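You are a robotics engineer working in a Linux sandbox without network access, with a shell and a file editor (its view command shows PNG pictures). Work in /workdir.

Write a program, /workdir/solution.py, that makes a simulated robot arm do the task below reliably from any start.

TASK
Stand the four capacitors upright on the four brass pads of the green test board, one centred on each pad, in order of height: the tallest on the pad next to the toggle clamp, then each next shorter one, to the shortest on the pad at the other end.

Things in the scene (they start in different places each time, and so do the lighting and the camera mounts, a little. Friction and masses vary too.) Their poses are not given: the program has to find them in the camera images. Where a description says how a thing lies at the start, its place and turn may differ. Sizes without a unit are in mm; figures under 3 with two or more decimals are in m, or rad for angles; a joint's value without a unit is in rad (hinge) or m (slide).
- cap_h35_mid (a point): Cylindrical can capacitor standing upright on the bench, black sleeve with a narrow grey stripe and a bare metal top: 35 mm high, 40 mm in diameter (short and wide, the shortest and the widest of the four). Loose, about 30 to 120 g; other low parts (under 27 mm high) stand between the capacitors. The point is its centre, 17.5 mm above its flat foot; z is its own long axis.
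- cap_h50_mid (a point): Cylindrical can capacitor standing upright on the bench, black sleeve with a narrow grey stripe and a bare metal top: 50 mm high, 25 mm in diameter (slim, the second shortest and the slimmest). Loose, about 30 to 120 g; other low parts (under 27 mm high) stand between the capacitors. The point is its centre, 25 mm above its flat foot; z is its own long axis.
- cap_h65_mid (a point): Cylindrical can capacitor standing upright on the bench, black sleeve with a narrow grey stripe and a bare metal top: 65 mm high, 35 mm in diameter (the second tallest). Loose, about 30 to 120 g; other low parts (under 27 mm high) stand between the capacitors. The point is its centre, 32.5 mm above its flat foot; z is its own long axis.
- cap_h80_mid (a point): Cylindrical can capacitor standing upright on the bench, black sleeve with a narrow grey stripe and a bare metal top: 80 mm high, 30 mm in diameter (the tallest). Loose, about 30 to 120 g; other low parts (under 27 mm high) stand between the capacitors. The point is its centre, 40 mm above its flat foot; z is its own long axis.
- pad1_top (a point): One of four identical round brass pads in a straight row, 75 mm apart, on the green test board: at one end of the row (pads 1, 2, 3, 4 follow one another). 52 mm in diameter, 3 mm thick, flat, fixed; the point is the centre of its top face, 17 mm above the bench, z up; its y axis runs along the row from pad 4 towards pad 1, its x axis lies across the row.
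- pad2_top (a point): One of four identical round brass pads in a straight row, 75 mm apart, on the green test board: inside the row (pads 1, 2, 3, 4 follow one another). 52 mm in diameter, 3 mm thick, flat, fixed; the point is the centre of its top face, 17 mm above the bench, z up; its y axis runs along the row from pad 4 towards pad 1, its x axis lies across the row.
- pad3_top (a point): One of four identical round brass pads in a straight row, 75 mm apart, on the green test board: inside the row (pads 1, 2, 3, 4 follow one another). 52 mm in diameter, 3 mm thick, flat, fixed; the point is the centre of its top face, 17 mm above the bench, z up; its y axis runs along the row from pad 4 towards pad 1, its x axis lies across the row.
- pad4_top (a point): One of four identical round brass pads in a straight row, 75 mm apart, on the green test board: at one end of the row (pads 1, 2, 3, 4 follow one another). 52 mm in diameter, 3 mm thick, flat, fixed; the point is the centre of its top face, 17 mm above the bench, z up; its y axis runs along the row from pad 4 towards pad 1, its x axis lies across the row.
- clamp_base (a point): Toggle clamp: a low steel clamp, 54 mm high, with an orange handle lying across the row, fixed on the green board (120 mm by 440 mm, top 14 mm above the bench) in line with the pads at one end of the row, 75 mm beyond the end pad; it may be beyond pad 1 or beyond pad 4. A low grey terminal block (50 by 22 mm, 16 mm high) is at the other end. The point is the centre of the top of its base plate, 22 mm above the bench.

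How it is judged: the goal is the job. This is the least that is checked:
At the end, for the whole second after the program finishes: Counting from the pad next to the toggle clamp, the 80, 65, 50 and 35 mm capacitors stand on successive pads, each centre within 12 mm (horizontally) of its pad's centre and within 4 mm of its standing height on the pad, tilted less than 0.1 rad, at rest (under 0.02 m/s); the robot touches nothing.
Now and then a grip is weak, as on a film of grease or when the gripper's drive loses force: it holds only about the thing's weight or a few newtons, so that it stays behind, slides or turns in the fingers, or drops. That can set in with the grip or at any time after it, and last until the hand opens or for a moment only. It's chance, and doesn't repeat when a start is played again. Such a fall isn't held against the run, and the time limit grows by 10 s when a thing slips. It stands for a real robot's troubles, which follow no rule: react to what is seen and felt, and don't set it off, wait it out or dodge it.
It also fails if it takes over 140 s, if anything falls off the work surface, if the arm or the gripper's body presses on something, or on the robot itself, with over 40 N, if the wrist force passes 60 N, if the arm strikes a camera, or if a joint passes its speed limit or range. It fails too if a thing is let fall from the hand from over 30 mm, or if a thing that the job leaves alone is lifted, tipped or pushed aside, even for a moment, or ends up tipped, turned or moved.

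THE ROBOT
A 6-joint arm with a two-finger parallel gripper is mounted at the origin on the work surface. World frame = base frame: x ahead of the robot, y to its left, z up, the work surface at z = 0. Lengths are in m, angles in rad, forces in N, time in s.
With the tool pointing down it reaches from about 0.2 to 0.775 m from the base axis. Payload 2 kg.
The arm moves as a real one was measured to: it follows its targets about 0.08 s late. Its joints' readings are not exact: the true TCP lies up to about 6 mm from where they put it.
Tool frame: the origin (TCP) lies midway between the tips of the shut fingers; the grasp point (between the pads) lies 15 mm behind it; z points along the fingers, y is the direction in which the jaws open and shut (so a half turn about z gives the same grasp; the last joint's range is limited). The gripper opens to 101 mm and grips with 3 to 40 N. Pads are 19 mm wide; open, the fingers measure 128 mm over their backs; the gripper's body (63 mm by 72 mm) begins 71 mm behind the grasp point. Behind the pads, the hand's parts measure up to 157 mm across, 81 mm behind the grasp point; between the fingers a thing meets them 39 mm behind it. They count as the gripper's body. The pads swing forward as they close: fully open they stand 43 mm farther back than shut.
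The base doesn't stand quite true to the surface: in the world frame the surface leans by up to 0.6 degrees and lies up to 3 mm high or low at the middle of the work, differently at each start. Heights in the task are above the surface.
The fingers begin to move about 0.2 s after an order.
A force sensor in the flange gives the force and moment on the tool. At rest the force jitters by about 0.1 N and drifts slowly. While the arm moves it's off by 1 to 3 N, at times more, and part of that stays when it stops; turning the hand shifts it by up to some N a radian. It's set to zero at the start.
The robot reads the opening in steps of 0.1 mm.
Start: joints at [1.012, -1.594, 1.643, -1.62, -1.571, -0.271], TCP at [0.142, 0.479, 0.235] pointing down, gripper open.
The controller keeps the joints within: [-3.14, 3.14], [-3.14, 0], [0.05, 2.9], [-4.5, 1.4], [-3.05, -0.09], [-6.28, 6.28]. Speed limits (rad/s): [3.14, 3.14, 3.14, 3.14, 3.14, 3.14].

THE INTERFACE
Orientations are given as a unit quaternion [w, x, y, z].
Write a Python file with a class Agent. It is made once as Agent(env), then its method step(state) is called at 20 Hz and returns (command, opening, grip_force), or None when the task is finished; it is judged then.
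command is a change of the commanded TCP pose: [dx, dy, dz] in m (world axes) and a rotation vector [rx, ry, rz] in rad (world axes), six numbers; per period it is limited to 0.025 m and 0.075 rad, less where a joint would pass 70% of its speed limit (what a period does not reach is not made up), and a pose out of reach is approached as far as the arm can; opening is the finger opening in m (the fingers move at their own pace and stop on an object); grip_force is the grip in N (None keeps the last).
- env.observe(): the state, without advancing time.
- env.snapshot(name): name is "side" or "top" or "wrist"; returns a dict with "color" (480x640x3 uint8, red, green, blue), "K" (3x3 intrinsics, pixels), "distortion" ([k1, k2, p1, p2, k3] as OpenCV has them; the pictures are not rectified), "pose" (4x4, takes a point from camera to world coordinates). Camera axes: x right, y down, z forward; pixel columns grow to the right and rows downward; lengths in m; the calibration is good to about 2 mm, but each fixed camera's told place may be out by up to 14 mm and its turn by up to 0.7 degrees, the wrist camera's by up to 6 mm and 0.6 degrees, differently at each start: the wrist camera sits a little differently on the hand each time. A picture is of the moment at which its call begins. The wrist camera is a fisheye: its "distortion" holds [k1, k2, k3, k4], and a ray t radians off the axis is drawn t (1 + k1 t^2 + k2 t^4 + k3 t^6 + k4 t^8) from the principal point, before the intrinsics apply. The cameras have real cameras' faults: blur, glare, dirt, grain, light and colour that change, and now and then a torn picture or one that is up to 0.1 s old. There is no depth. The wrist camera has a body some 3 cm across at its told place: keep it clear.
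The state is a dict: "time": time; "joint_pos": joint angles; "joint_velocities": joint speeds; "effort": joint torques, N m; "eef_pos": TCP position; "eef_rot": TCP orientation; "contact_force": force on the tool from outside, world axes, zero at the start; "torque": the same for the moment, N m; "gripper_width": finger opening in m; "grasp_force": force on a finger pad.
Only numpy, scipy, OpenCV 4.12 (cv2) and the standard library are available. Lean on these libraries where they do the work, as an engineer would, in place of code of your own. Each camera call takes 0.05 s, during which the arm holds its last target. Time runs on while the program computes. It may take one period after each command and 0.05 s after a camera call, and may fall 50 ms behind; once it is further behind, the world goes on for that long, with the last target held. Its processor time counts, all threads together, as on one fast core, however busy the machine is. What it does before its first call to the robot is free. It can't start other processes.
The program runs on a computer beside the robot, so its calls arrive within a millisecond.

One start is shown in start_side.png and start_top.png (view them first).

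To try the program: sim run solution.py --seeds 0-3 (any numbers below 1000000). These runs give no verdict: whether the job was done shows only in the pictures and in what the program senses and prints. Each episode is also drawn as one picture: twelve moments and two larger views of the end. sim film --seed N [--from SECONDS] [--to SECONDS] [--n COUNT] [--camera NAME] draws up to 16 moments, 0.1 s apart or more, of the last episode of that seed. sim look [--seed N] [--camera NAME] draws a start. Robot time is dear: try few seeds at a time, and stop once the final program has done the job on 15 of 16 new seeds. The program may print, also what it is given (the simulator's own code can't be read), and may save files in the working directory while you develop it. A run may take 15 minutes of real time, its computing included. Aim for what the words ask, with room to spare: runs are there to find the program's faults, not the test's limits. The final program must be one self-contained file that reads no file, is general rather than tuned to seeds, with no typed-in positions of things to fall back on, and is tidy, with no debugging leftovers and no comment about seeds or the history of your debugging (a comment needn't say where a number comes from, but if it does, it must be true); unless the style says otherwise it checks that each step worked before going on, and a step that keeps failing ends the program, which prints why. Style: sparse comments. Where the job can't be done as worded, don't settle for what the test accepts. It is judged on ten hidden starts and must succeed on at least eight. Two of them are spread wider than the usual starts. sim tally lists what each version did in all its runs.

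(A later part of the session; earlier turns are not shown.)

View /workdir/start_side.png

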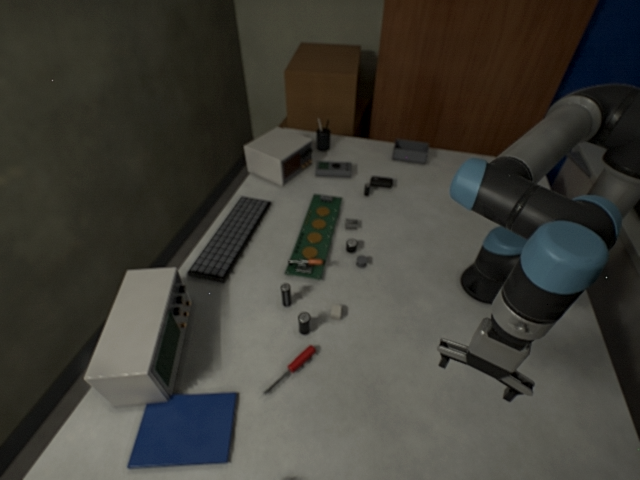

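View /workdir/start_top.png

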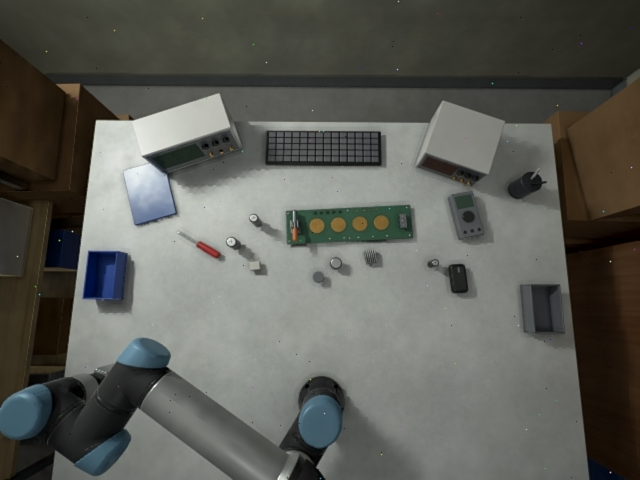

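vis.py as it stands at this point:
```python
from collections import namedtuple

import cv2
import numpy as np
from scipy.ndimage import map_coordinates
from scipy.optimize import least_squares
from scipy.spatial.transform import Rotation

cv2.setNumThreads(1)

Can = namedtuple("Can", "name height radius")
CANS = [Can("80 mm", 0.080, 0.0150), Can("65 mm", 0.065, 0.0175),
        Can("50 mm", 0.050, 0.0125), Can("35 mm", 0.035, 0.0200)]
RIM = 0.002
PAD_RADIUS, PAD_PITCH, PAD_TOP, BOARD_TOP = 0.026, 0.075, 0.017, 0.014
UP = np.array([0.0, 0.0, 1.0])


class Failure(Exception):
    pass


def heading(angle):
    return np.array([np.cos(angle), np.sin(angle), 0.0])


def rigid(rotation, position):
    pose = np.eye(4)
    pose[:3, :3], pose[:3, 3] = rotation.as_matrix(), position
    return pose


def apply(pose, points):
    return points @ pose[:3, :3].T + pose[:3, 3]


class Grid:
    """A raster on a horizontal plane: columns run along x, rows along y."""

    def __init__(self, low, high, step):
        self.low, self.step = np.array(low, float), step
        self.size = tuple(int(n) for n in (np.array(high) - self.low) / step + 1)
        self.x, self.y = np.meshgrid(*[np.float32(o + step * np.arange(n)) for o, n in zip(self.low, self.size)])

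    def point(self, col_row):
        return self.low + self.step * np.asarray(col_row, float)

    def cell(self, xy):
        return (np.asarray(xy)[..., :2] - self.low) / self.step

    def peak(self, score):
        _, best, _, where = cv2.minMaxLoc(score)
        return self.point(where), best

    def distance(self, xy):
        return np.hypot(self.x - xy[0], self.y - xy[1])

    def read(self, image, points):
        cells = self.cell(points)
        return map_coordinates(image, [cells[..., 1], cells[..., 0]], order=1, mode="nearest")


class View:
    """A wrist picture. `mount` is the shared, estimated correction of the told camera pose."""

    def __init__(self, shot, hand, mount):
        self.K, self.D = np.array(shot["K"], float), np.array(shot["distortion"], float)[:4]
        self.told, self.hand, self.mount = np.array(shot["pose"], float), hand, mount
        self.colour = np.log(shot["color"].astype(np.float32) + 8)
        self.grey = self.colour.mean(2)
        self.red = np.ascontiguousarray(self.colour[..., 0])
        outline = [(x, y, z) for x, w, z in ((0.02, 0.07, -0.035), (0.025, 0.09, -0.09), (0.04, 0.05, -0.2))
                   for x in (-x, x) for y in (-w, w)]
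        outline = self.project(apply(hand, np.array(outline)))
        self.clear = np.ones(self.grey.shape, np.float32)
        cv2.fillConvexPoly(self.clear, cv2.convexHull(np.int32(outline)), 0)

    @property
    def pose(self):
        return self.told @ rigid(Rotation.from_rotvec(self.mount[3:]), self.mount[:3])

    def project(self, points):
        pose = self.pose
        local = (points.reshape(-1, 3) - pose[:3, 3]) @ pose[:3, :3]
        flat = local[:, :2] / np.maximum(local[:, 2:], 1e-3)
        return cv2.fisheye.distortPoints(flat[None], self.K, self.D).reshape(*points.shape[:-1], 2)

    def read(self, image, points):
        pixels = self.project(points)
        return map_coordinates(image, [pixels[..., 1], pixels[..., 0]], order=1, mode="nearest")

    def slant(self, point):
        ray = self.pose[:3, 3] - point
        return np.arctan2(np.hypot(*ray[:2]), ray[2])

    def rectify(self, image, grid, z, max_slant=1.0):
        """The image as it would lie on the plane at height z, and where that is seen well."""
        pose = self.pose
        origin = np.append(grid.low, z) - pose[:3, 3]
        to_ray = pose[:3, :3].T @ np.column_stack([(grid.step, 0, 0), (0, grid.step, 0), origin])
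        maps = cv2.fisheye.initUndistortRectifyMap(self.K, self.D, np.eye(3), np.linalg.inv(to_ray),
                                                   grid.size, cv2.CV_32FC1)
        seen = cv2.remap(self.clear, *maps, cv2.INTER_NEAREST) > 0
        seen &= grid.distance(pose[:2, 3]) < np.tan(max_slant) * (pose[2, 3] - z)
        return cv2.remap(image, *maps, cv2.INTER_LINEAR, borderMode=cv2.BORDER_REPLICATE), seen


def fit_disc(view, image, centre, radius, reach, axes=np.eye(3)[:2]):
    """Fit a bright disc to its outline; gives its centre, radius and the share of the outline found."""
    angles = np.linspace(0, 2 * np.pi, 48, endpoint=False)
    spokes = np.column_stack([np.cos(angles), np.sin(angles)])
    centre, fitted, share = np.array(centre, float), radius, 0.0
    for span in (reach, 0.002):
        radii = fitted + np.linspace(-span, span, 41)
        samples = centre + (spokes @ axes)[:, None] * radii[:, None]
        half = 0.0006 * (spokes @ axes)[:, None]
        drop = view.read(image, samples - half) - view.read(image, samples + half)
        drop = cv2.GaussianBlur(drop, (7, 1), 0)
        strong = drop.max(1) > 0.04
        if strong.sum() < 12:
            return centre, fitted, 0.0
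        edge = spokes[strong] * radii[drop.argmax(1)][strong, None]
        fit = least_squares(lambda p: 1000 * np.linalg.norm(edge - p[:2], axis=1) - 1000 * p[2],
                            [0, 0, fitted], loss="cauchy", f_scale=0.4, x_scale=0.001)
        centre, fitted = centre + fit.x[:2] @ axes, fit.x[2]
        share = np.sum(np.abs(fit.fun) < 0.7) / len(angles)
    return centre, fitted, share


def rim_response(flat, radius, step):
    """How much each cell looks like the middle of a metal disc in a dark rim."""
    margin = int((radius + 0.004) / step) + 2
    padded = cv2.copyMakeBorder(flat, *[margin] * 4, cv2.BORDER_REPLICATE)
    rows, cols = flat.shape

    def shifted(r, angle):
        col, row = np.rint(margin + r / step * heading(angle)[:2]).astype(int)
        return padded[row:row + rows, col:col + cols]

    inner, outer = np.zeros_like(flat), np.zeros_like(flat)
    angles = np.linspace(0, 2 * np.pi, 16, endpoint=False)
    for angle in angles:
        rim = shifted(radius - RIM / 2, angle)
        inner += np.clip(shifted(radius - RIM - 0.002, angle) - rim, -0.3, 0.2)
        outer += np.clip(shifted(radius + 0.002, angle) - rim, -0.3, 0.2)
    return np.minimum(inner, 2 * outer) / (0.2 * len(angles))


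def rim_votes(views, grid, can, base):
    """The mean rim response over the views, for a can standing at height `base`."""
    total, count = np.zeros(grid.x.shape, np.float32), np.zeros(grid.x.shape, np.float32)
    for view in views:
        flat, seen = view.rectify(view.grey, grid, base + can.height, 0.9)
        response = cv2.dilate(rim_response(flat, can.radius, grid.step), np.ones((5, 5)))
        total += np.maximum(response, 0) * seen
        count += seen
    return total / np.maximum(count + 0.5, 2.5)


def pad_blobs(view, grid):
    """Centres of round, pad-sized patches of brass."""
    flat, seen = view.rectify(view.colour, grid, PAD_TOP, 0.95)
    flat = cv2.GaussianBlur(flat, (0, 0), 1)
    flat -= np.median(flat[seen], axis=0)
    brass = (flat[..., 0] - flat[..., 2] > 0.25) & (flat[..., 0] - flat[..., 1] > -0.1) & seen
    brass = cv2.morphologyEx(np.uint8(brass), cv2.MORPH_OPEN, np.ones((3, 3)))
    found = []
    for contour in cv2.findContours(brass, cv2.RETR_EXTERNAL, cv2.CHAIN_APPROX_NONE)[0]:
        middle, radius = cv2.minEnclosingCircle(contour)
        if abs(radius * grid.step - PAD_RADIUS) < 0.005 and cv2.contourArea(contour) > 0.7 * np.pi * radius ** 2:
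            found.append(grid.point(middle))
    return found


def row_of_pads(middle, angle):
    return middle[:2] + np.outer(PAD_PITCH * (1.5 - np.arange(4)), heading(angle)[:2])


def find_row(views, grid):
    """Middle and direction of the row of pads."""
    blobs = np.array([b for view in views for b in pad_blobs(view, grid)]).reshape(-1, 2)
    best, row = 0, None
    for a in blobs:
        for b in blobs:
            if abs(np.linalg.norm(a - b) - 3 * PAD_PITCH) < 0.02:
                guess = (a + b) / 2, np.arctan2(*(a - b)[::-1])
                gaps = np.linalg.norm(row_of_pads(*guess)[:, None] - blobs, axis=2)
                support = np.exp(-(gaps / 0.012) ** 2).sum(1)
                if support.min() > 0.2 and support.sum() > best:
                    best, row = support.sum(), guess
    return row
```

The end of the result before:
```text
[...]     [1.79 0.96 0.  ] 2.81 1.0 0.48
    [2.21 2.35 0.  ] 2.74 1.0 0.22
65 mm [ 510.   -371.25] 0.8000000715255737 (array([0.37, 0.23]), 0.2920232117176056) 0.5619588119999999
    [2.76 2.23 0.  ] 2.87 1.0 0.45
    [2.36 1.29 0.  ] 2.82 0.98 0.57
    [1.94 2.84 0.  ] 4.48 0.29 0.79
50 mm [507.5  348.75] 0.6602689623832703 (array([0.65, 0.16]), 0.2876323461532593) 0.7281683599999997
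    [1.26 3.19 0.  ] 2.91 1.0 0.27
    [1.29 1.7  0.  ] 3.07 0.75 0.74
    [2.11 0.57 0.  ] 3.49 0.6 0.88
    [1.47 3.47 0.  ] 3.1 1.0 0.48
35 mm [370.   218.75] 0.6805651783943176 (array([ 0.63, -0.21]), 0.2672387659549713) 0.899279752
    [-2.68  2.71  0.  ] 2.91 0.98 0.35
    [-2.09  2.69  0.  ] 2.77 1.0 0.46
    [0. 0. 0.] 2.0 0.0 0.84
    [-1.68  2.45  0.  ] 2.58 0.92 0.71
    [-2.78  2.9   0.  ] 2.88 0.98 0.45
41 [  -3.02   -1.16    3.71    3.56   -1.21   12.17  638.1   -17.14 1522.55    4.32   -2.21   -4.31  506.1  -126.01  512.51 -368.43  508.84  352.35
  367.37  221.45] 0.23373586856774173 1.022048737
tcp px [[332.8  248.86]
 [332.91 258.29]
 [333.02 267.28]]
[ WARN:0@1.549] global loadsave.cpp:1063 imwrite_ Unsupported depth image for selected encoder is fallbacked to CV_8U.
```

```bash
cd /workdir; sed -i 's/^RIM = 0.002/RIM = 0.003/' vis.py; cat >> t1.py <<'E'
    def edges(z):
        E=[]
        for v in V:
            flat,seen=v.rectify(v.colour,G,z+f.x[9],.8)
            flat=cv2.GaussianBlur(flat,(0,0),.7)
            g=np.hypot(cv2.Sobel(flat,-1,1,0),cv2.Sobel(flat,-1,0,1)).max(2)/8
            E.append(np.ma.array(g,mask=~seen))
        E=np.ma.array(E)
        return np.ma.median(E,0).filled(0),E.min(0).filled(0)
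    A=[edges(z) for z in (.008,.014,.02,.026)]
    C=[]
    for v in V:
        flat,seen=v.rectify(v.colour,G,.0,.8); flat-=np.median(flat[seen],0); C.append(np.where(seen[...,None],flat,np.nan))
    C=np.nan_to_num(np.nanmedian(C,0))
    cv2.imwrite(f'm{k}.png',np.uint8(np.clip(np.hstack([np.exp(C)[...,::-1]*140]+[np.dstack([np.max([a[j] for a in A],0)*3000]*3) for j in (0,1)]),0,255)))
cv2.imwrite('m.png',np.vstack([cv2.imread(f'm{k}.png') for k in range(3)]))
E
OMP_NUM_THREADS=1 python3 t1.py 2>&1| grep ' mm'
```

View /workdir/m.png

```text
80 mm [482.5 327.5] 0.6162880659103394 (array([0.49, 0.05]), 0.4135698974132538) 0.417692842
65 mm [485.    53.75] 0.8770077228546143 (array([0.43, 0.01]), 0.3372897505760193) 0.602054323
50 mm [ 412.5 -302.5] 0.8026349544525146 (array([0.65, 0.25]), 0.3089050054550171) 0.8016178270000001
35 mm [422.5    8.75] 0.7941314578056335 (array([0.48, 0.06]), 0.26422154903411865) 0.9936104649999999
80 mm [415. 125.] 0.8527295589447021 (array([ 0.48, -0.01]), 0.44474607706069946) 0.37591310899999986
65 mm [480. -10.] 0.8910223841667175 (array([ 0.35, -0.39]), 0.6737119555473328) 0.5568455180000003
50 mm [401.25 398.75] 0.784771740436554 (array([ 0.49, -0.01]), 0.3173774182796478) 0.7503728170000001
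35 mm [ 336.25 -411.25] 0.608145534992218 (array([0.65, 0.32]), 0.28758853673934937) 0.923217959
80 mm [ 503.75 -127.5 ] 0.9230769872665405 (array([ 0.51, -0.36]), 0.6491665840148926) 0.4194706029999997
65 mm [ 510.   -371.25] 0.8000000715255737 (array([0.37, 0.23]), 0.30517786741256714) 0.6055987759999999
50 mm [506.25 350.  ] 0.7844464182853699 (array([ 0.51, -0.37]), 0.31157904863357544) 0.7809121809999997
35 mm [370.   218.75] 0.6924490332603455 (array([ 0.51, -0.39]), 0.35625654458999634) 0.9603934189999999
```

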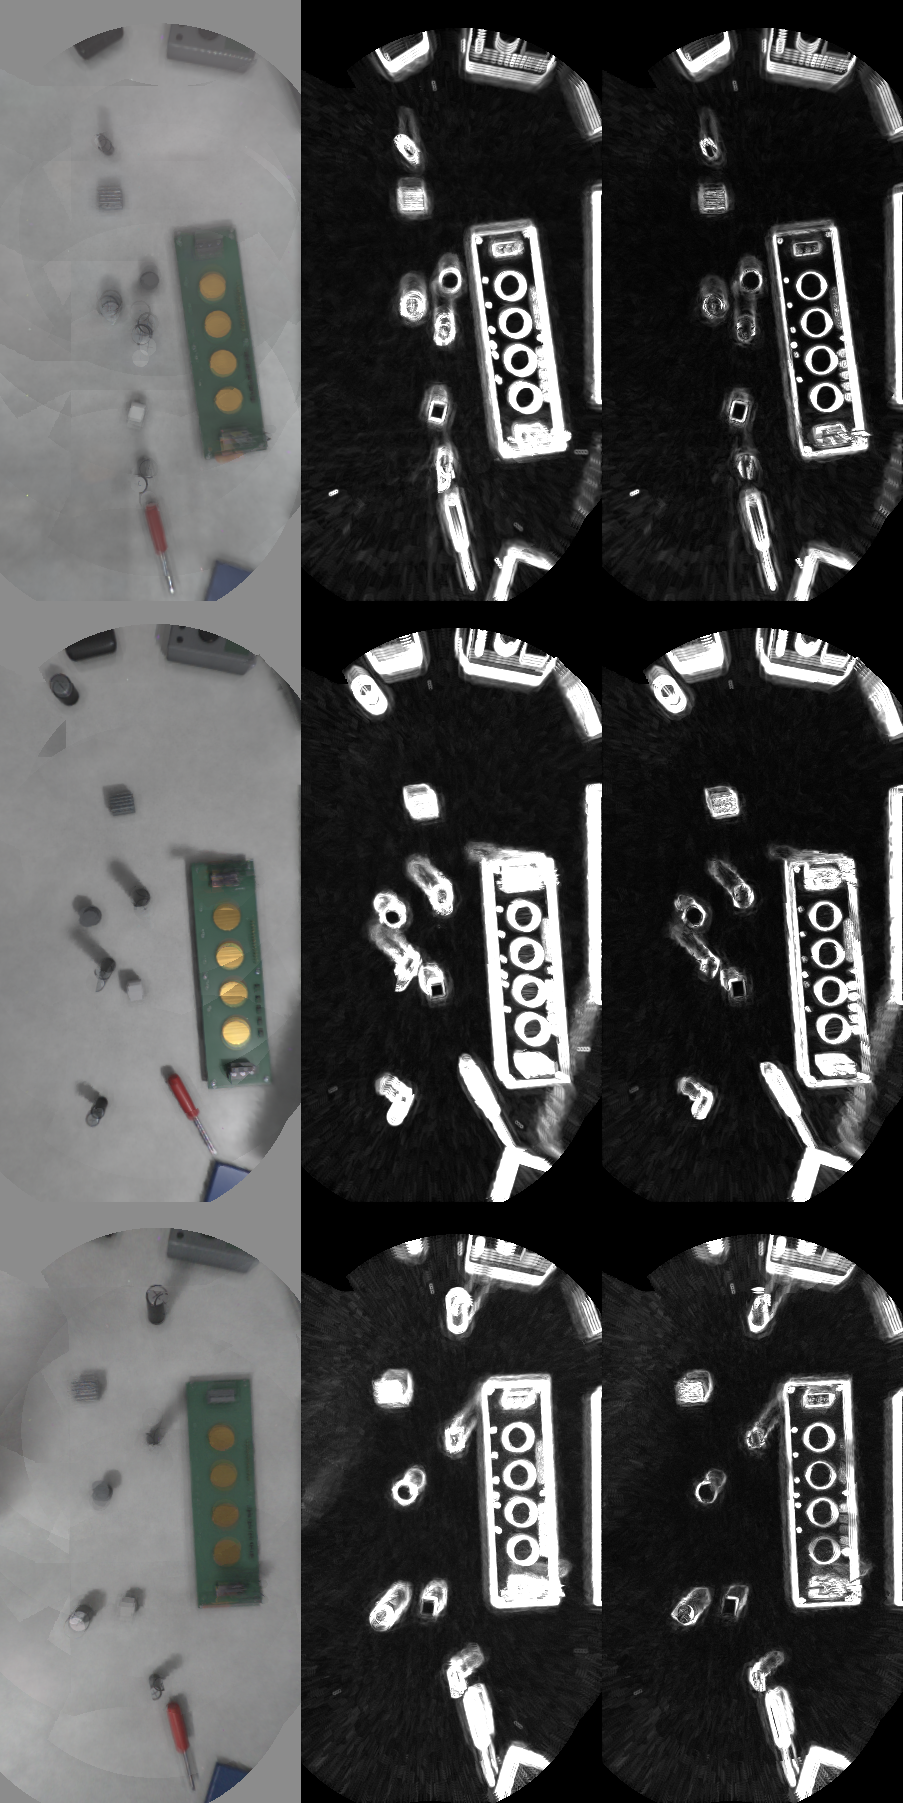

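```bash
cd /workdir; python3 - <<'E'
src=open('vis.py').read()
src=src.replace('''UP = np.array([0.0, 0.0, 1.0])
''','''CLAMP_ALONG, CLAMP_TOP, BLOCK_TOP = 0.1875, 0.068, 0.030
BOARD_HALF = np.array([0.220, 0.060])
UP = np.array([0.0, 0.0, 1.0])

PERIOD = 0.05
TRAVEL_Z, SURVEY_Z = 0.135, 0.17
GRIP_FORCE = 25.0
FINGER_GAP = 0.010
MAX_TRIES = 4
''')
src+='''

def tip_setback(opening):
    """How far behind the TCP the finger tips stand at this opening."""
    link, lean = 0.055, 0.058
    return link * (np.sqrt(1 - lean ** 2) - np.sqrt(1 - (lean + opening / (2 * link)) ** 2))


def attitude(pose):
    """A pose is [x, y, z, yaw, pitch]: yaw points to the camera's side, pitch turns about the jaws' axis."""
    return Rotation.from_euler("ZYX", [pose[3], pose[4], np.pi])


def nearest_turn(angle, near, period=np.pi):
    return near + (angle - near + period / 2) % period - period / 2


def hand_shape(opening):
    """Points on the outside of the fingers, the body and the camera, in the tool frame."""
    tip, half = -tip_setback(opening), opening / 2
    fingers = [(x, side * y, tip - back)
               for back, wide, thick in ((0, 0.014, 0.010), (0.02, 0.016, 0.010), (0.035, 0.030, 0.016),
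                                         (0.06, 0.030, 0.018))
               for side in (-1, 1) for x in (-thick, thick) for y in (half, half + wide)]
    body = [(x, y, z) for x in (-0.036, 0, 0.036) for y in (-0.036, 0, 0.036) for z in (-0.086, -0.12, -0.16, -0.2)]
    camera = [(0.093 + x, y, -0.174 + z) for x in (-0.02, 0.02) for y in (-0.02, 0.02) for z in (-0.02, 0.02)]
    return np.array(fingers + body + camera)


def clearance(points, posts):
    """The least gap between points and upright posts, given as rows of x, y, radius, top."""
    beside = np.linalg.norm(points[:, None, :2] - posts[:, :2], axis=2) - posts[:, 2]
    return np.maximum(beside, points[:, 2:] - posts[:, 3]).min()


class Scene:
    """The bench, the board and the cans, as the wrist camera has seen them."""

    def __init__(self):
        self.grid = Grid((0.18, -0.62), (0.80, 0.62), 0.002)
        self.fine = Grid((0.20, -0.60), (0.78, 0.60), 0.00125)
        self.mount = np.zeros(6)
        self.surface = np.zeros(3)
        self.middle, self.angle = None, None
        self.clutter = None
        self.standing = {}

    def bench_z(self, xy):
        return self.surface[0] + (np.asarray(xy)[..., :2] - self.middle) @ self.surface[1:]

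    def on_board(self, xy, margin=0.0):
        local = (np.asarray(xy)[..., :2] - self.middle) @ Rotation.from_euler("z", self.angle).as_matrix()[:2, :2]
        return np.all(np.abs(local) < BOARD_HALF + margin, axis=-1)

    def floor_z(self, xy):
        on_pad = np.linalg.norm(row_of_pads(self.middle, self.angle) - xy[:2], axis=1).min() < PAD_RADIUS + 0.01
        return self.bench_z(xy) + (PAD_TOP if on_pad else BOARD_TOP * self.on_board(xy))

    def pad(self, index):
        xy = row_of_pads(self.middle, self.angle)[index]
        return np.append(xy, self.bench_z(xy) + PAD_TOP)

    def top(self, can, xy):
        return np.append(xy, self.floor_z(xy) + can.height)

    def posts(self, without=None):
        along, across = heading(self.angle)[:2], heading(self.angle + np.pi / 2)[:2]
        fixed = [(self.middle + CLAMP_ALONG * along + d * across, 0.02, CLAMP_TOP) for d in np.linspace(-0.06, 0.06, 7)]
        fixed += [(self.middle - CLAMP_ALONG * along + d * across, 0.016, BLOCK_TOP) for d in (-0.015, 0, 0.015)]
        rows = [(*xy, radius, self.bench_z(xy) + top) for xy, radius, top in fixed]
        rows += [(*xy, can.radius, self.top(can, xy)[2]) for can, xy in self.standing.items() if can != without]
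        return np.array(rows)

    def find_board(self, views):
        row = find_row(views, self.grid)
        if row is None:
            return False
        self.middle, self.angle = row
        if not self.calibrate(views):
            return False
        ahead, behind = (self.orange_share(views, side) for side in (1, -1))
        if behind > ahead:
            self.angle += np.pi
        return max(ahead, behind) > 0.02 + 2 * min(ahead, behind)

    def orange_share(self, views, side):
        along, across = np.meshgrid(side * CLAMP_ALONG + np.linspace(-0.02, 0.02, 21), np.linspace(-0.055, 0.055, 56))
        points = (np.append(self.middle, self.surface[0] + 0.045) + along[..., None] * heading(self.angle)
                  + across[..., None] * heading(self.angle + np.pi / 2))
        shares = []
        for view in views:
            if view.sees(points[28, 10]):
                redness = view.colour[..., 0] - view.colour[..., 1]
                shares.append(np.mean(view.read(redness, points) - np.median(redness) > 0.45))
        return np.median(shares) if shares else 0.0

    def calibrate(self, views):
        """Adjust the camera mount, the bench's plane, the board and the cans to all sightings at once."""
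        cans = list(self.standing)
        heights = np.array([PAD_TOP] * 4 + [self.top(c, xy)[2] - self.bench_z(xy) for c, xy in self.standing.items()])

        def landmarks(p):
            self.mount[:], self.surface, self.middle, self.angle = p[:6], p[6:9], p[9:11], p[11]
            xy = np.vstack([row_of_pads(self.middle, self.angle), p[12:].reshape(-1, 2)])
            return np.column_stack([xy, heights + self.bench_z(xy)])

        guess = np.concatenate([self.mount, self.surface, self.middle, [self.angle], *self.standing.values()])
        sightings = []
        for view in views:
            found = {}
            for index, point in enumerate(landmarks(guess)):
                centre = view.find_pad(point) if index < 4 else view.find_top(cans[index - 4], point)
                if centre is not None:
                    found[index] = view.project(centre)
            if found:
                sightings.append((view, list(found), np.array(list(found.values()))))
        if sum(index < 4 for _, indices, _ in sightings for index in indices) < 6:
            return False
        spread = np.array([0.004] * 3 + [0.007] * 3 + [0.004, 0.008, 0.008])

        def residuals(p):
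            points = landmarks(p)
            misses = [(view.project(points[indices]) - pixels).ravel() / 0.4 for view, indices, pixels in sightings]
            return np.concatenate(misses + [p[:9] / spread, (p[12:] - guess[12:]) / 0.02])

        fit = least_squares(residuals, guess, loss="soft_l1", x_scale=0.001)
        self.standing = dict(zip(cans, landmarks(fit.x)[4:, :2]))
        return np.median(np.abs(fit.fun)) < 2

    def measure(self, can, xy, views):
        """The can's place and the number of views that agree on it."""
        tops = [view.find_top(can, self.top(can, xy)) for view in views]
        tops = np.array([top[:2] for top in tops if top is not None])
        if len(tops) == 0:
            return xy, 0
        middle = np.median(tops, axis=0)
        return middle, int(np.sum(np.linalg.norm(tops - middle, axis=1) < 0.0025))

    def find_standing(self, cans, views):
        grid, candidates = self.fine, []
        board = self.on_board(np.dstack([grid.x, grid.y]))
        for can in cans:
            votes = np.where(board, *[rim_votes(views, grid, can, self.surface[0] + z) for z in (PAD_TOP, 0)])
            for _ in range(3):
                xy, vote = grid.peak(votes)
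                votes[grid.distance(xy) < 0.02] = 0
                xy, agreed = self.measure(can, xy, views)
                if agreed >= 2 and vote > 0.35:
                    candidates.append((vote * np.sqrt(agreed), can, xy))
        for _, can, xy in sorted(candidates, key=lambda c: -c[0]):
            if can not in self.standing and all(np.linalg.norm(xy - other) > 0.028 for other in self.standing.values()):
                self.standing[can] = xy

    def map_clutter(self, views):
        """Edges that all views put in the same place, at some low height, mark things on the bench."""
        edges = np.zeros(self.grid.x.shape, np.float32)
        for z in (0.010, 0.018, 0.026):
            weakest = np.full_like(edges, np.inf)
            for view in views:
                flat, seen = view.rectify(view.colour, self.grid, self.surface[0] + z, 0.8)
                flat = cv2.GaussianBlur(flat, (0, 0), 0.7)
                slope = np.hypot(cv2.Sobel(flat, -1, 1, 0), cv2.Sobel(flat, -1, 0, 1)).max(2) / 8
                weakest = np.where(seen, np.minimum(weakest, slope), weakest)
            edges = np.maximum(edges, weakest)
        self.clutter = np.clip((edges - 0.012) / 0.02, 0, 1)

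    def risk(self, can, pose, opening, own):
        """How near the hand at this pose comes to things other than the can, whose cells are `own`."""
        points = attitude(pose).apply(hand_shape(opening)) + pose[:3]
        low = points[points[:, 2] < self.bench_z(pose) + 0.04]
        risk = max(0.0, 1 - clearance(points, self.posts(can)) / 0.02) ** 2 * 2
        if len(low):
            risk += self.grid.read(own, low).mean()
        return risk

    def clutter_around(self, centres, radius):
        clutter = self.clutter * ~self.on_board(np.dstack([self.grid.x, self.grid.y]), -0.01)
        for xy in centres:
            clutter[self.grid.distance(xy) < radius + 0.008] = 0
        return cv2.GaussianBlur(clutter, (0, 0), 0.008 / self.grid.step)


class Agent:
    def __init__(self, env):
        self.env = env
        self.scene = Scene()
        self.state = self.target = None
        self.opening = 0.1
        self.holding = None
        self.job = self.run()

    def step(self, state):
        self.state = state
        try:
            return next(self.job, None)
        except Failure as failure:
            print(f"Stopped: {failure}")
            return None

    def say(self, text):
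        print(f"{self.state['time']:5.1f} s  {text}")

    # Motion

    def hand(self):
        return rigid(Rotation.from_quat(self.state["eef_rot"], scalar_first=True), self.state["eef_pos"])

    def measured_pose(self, yaw_near):
        hand = self.hand()
        yaw = nearest_turn(np.arctan2(hand[0, 1], -hand[1, 1]), yaw_near, 2 * np.pi)
        return np.array([*hand[:3, 3], yaw, np.arcsin(-hand[2, 0])])

    def order(self, pose):
        turn = (attitude(pose) * attitude(self.target).inv()).as_rotvec()
        command = np.concatenate([pose[:3] - self.target[:3], turn])
        self.target = np.array(pose)
        return command, self.opening, GRIP_FORCE

    def wait(self, seconds):
        for _ in range(round(seconds / PERIOD)):
            yield self.order(self.target)

    def dropped(self):
        return self.holding is not None and self.state["gripper_width"] < 2 * self.holding.radius - 0.005

    def move(self, goal, speed=0.4, max_push=15.0):
        """Go straight to a pose. Gives False if cut short by a collision or by losing the can."""
        start, change = self.target, np.array(goal) - self.target
        distance = np.linalg.norm(change[:3])
        seconds = np.pi / 2 * np.hypot(distance / speed, np.linalg.norm(change[3:]) / 1.35)
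        steps = int(max(seconds, np.pi * np.sqrt(distance / 3)) / PERIOD) + 1
        force = self.state["contact_force"]
        for share in (1 - np.cos(np.linspace(0, np.pi, steps + 1)[1:])) / 2:
            yield self.order(start + share * change)
            if self.dropped():
                return False
            if np.linalg.norm(self.state["contact_force"] - force) > max_push:
                yield self.order(self.target - (self.target - self.measured_pose(self.target[3])) * 1.0)
                return False
        return True

    def go(self, goal, speed=0.4):
        """A move through free space that ends at rest on the goal."""
        for _ in range(3):
            if not (yield from self.move(goal, speed)):
                raise Failure("the hand met something in free space")
            yield from self.wait(0.25)
            reached = self.measured_pose(goal[3])
            if np.all(np.abs(reached - goal) < [0.0015] * 3 + [0.01] * 2):
                return
            self.target = reached
        raise Failure(f"the arm cannot reach {np.round(goal, 3)}")

    def shifted(self, dz):
        return self.target + [0, 0, dz, 0, 0]

    def rise(self, z=TRAVEL_Z):
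        if self.target[2] < z:
            yield from self.move(self.shifted(z - self.target[2]), 0.3, np.inf)

    def touch_down(self, depth):
        """Creep down until something bears the hand's load, at most by `depth`."""
        yield from self.wait(0.15)
        forces = []
        for _ in range(3):
            yield from self.wait(PERIOD)
            forces.append(self.state["contact_force"][2])
        for _ in range(int(depth / 0.0005)):
            yield self.order(self.shifted(-0.0005))
            if self.state["contact_force"][2] - np.mean(forces) > 2.5:
                yield self.order(self.shifted(self.state["eef_pos"][2] - self.target[2]))
                return True
        return False

    def set_fingers(self, opening):
        self.opening = opening
        yield from self.wait(0.3)
        for _ in range(40):
            before = self.state["gripper_width"]
            yield from self.wait(0.1)
            if abs(self.state["gripper_width"] - before) < 0.0003:
                return

    def grip(self, can):
        yield from self.set_fingers(0.0)
        if abs(self.state["gripper_width"] - 2 * can.radius) < 0.0025:
            self.holding = can
        return self.holding is not None

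    def release(self, can):
        self.holding = None
        yield from self.set_fingers(2 * (can.radius + FINGER_GAP))
        if self.state["gripper_width"] < self.opening - 0.004:
            raise Failure("the fingers do not open")

    # Seeing

    def look(self):
        shots = [self.env.snapshot("wrist") for _ in range(3)]
        self.state = self.env.observe()
        shot = dict(shots[-1], color=np.median([s["color"] for s in shots], axis=0))
        return View(shot, self.hand(), self.scene.mount)

    def look_from(self, stations):
        views = []
        for x, y, yaw in stations:
            yield from self.go(np.array([x, y, SURVEY_Z, yaw, 0]))
            views.append(self.look())
        return views

    def survey(self):
        scene = self.scene
        views = yield from self.look_from([(0.36, y, 0.0) for y in (0.40, 0.20, 0.0, -0.20, -0.40)])
        row = find_row(views, scene.grid)
        if row is None:
            raise Failure("the four pads are not to be seen")
        x, y = row[0] - [0.1, 0]
        views += yield from self.look_from([(x, y - 0.15, -np.pi / 2), (x, y, -np.pi / 2), (x, y, np.pi / 2),
                                            (x, y + 0.15, np.pi / 2)])
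        if not scene.find_board(views):
            raise Failure("cannot make out the board and its clamp")
        scene.find_standing(CANS, views)
        scene.calibrate(views)
        scene.map_clutter(views)
        self.views = views

    def slip(self, can, held):
        """How far the can's top has sunk from its place `held` in the tool frame; None if it is not seen."""
        view = self.look()
        for sunk in np.arange(0, 0.03, 0.005):
            top = view.find_top(can, apply(view.hand, held + sunk * UP), masked=False, slack=0.0012)
            if top is not None:
                eye, top = apply(np.linalg.inv(view.hand), np.array([view.pose[:3, 3], top]))
                return eye[2] + (top[2] - eye[2]) * (held[0] - eye[0]) / (top[0] - eye[0]) - held[2]
        return None

    # Handling

    def plan_grasp(self, can):
        scene, xy = self.scene, self.scene.standing[can]
        overlap = min(0.032, can.height - 0.013)
        z = scene.top(can, xy)[2] - overlap - tip_setback(2 * can.radius)
        clutter = scene.clutter_around([xy], can.radius)
        poses = [np.array([*xy, z, yaw, 0]) for yaw in scene.angle % np.pi + np.radians(np.arange(-180, 1, 10))]
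        return min(poses, key=lambda pose: scene.risk(can, pose, 2 * (can.radius + FINGER_GAP), clutter)
                   + 0.01 * abs(pose[3] - self.target[3]) + 0.02 * abs(np.sin(pose[3] - scene.angle)))

    def pick(self, can):
        """Grip a standing can. Gives the place of its top in the tool frame, or None."""
        scene = self.scene
        grasp = self.plan_grasp(can)
        self.opening = 2 * (can.radius + FINGER_GAP)
        yield from self.rise()
        yield from self.go(np.array([*grasp[:2], TRAVEL_Z, *grasp[3:]]))
        hover = scene.top(can, grasp[:2])[2] + 0.015
        if clearance(attitude(grasp).apply(hand_shape(self.opening)) + [*grasp[:2], hover], scene.posts()) > 0.005:
            yield from self.go(self.shifted(hover - TRAVEL_Z))
        view = self.look()
        top = view.find_top(can, scene.top(can, grasp[:2]), masked=False, reach=0.006)
        if top is None:
            self.say(f"the {can.name} can is not where it was seen")
            return None
        self.say(f"DBG correction {(top[:2]-grasp[:2])*1000} yaw {np.degrees(grasp[3]):.0f}")
        scene.standing[can] = grasp[:2] = top[:2]
        yield from self.move(np.array([*grasp[:2], *self.target[2:]]))
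        if not (yield from self.move(grasp, 0.08, 7.0)):
            self.say(f"the fingers met something on the way down to the {can.name} can")
            return None
        if not (yield from self.grip(can)):
            self.say(f"no grip on the {can.name} can")
            return None
        seen = self.look().find_top(can, top, masked=False)
        held = apply(np.linalg.inv(self.hand()), top if seen is None else seen)
        self.say(f"DBG held {held*1000} {seen is not None} w {self.state['gripper_width']}")
        return held

    def plan_carry(self, can, held, goal):
        """The lowest way to above `goal` on which neither the hand nor the can touches anything."""
        scene = self.scene
        rim = [held + can.height * UP + can.radius * heading(a) for a in np.arange(8) * np.pi / 4]
        shape = np.vstack([hand_shape(2 * can.radius), rim])
        posts = scene.posts(can)
        across = heading(nearest_turn(scene.angle + np.pi / 2, 0))[:2]
        for foot in (0.045, 0.06, 0.08, 0.115):
            z = scene.bench_z(goal) + foot + can.height + held[2]
            start, end = self.target.copy(), goal.copy()
            start[2] = end[2] = z
            for way in [start, end], [start, end - [*(0.08 * across), 0, 0, 0], end]:
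                poses = np.vstack([np.linspace(a, b, 40) for a, b in zip(way, way[1:])])
                points = np.vstack([attitude(pose).apply(shape) + pose[:3] for pose in poses])
                if clearance(points, posts) > 0.012:
                    return way
        return [start, end]

    def set_down(self, can, floor_z):
        """Lower the hand to just above `floor_z`, feel for the floor and let go."""
        if (yield from self.move(self.shifted(floor_z + 0.004 - self.target[2]), 0.08, 6.0)):
            felt = yield from self.touch_down(0.012)
            self.say(f"DBG touch {felt} {(self.target[2]-floor_z)*1000:.1f}")
        yield from self.release(can)

    def transfer(self, can, spot):
        """Carry a standing can to `spot`. Gives False if it may have ended up anywhere else."""
        held = yield from self.pick(can)
        if held is None:
            return False
        home = self.target.copy()
        goal = np.array([*spot[:2], spot[2] + can.height + held[2], nearest_turn(self.scene.angle, home[3]), 0])
        goal[:2] -= attitude(goal).apply(held)[:2]
        way = self.plan_carry(can, held, goal)
        for index, pose in enumerate(way):
            if not (yield from self.move(pose, 0.25 if index else 0.12)):
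                self.say(f"lost the {can.name} can")
                return False
            if index in (0, len(way) - 1):
                yield from self.wait(0.2)
                sunk = self.slip(can, held)
                self.say(f"DBG slip {sunk} way {len(way)} z {pose[2]:.3f}")
        self.scene.standing[can] = spot[:2]
        yield from self.set_down(can, goal[2] + (sunk or 0))
        return True

    def run(self):
        scene = self.scene
        self.target = self.measured_pose(0.0)
        yield from self.survey()
        self.say(f"DBG {scene.mount*1000} {scene.surface*1000} {scene.middle} {scene.angle} {scene.standing}")
        for index, can in enumerate(CANS):
            if can not in scene.standing:
                raise Failure("missing")
            if not (yield from self.transfer(can, scene.pad(index))):
                raise Failure("transfer")
            yield from self.rise()
            yield from self.wait(0.2)
            top = self.look().find_top(can, scene.top(can, scene.pad(index)[:2]), masked=False, reach=0.006)
            self.say(f"DBG placed {None if top is None else (top-scene.pad(index))*1000}")
'''
src=src.replace('''    def rectify(self''','''    def sees(self, point):
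        col, row = self.project(point)
        return self.slant(point) < 0.85 and 10 < row < 470 and self.read(self.clear, point[None])[0] > 0.99

    def find_pad(self, point):
        if self.sees(point):
            centre, radius, share = fit_disc(self, self.red, point, PAD_RADIUS, 0.016)
            if share > 0.7 and abs(radius - PAD_RADIUS) < 0.002:
                return centre
        return None

    def find_top(self, can, point, masked=True, reach=0.004, slack=0.0009):
        """The centre of the can's metal top, if that lies level near `point`."""
        if not masked or self.sees(point):
            centre, radius, share = fit_disc(self, self.grey, point, can.radius - RIM, reach)
            if share > 0.6 and abs(radius - (can.radius - RIM)) < slack:
                return centre
        return None

    def rectify(self''')
open('solution.py','w').write(src)
E
cat > tail.py <<'E'


import pickle, glob
np.set_printoptions(precision=3, suppress=True, linewidth=200)
Base = Agent
class Agent(Base):
    def __init__(s, env):
        super().__init__(env); s.rec = []; s.log = []
    def look(s):
        v = super().look()
        s.rec.append((s.state['time'], np.uint8(np.rint(np.exp(v.colour) - 8)), v.K, v.D, v.told, v.hand, s.scene.mount.copy()))
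        return v
    def step(s, st):
        s.log.append([st['time'], *st['eef_pos'], *st['contact_force'], st['gripper_width'], st['grasp_force'], *st['joint_pos']])
        try:
            r = super().step(st)
        except Exception:
            import traceback; traceback.print_exc(); r = None
        if r is None:
            import time
            n = f'data/run_{round(s.scene.middle[0]*1e3) if s.scene.middle is not None else 0}_{round(s.scene.middle[1]*1e3) if s.scene.middle is not None else 0}.pk'
            pickle.dump((s.rec, np.array(s.log), {k:({c.name:x for c,x in v.items()} if k=='standing' else v) for k,v in vars(s.scene).items() if k in('mount','surface','middle','angle','standing','clutter')}), open(n, 'wb')); print(n)
        return r
E
cat solution.py tail.py > dev.py; sim run dev.py --seeds 0-1
```

```text
seed 0: ran (15.39 s, 0.09 s of it while the program computed)
  peaks (forces smoothed over 0.04 s; joint_speed as a share of its limit): {'wrist_N': 1.45, 'joint_speed': 0.47}
  printed:
    Stopped: the hand met something in free space
    data/run_0_0.pk
seed 1: ran (17.94 s, 0.39 s of it while the program computed)
  peaks (forces smoothed over 0.04 s; joint_speed as a share of its limit): {'wrist_N': 1.48, 'joint_speed': 0.48}
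  printed:
    Stopped: cannot make out the board and its clamp
    data/run_689_-28.pk
seed 0 drawn, picture: /workdir/pics/film_6_0.png
seed 1 drawn, picture: /workdir/pics/film_6_1.png
2 run
```

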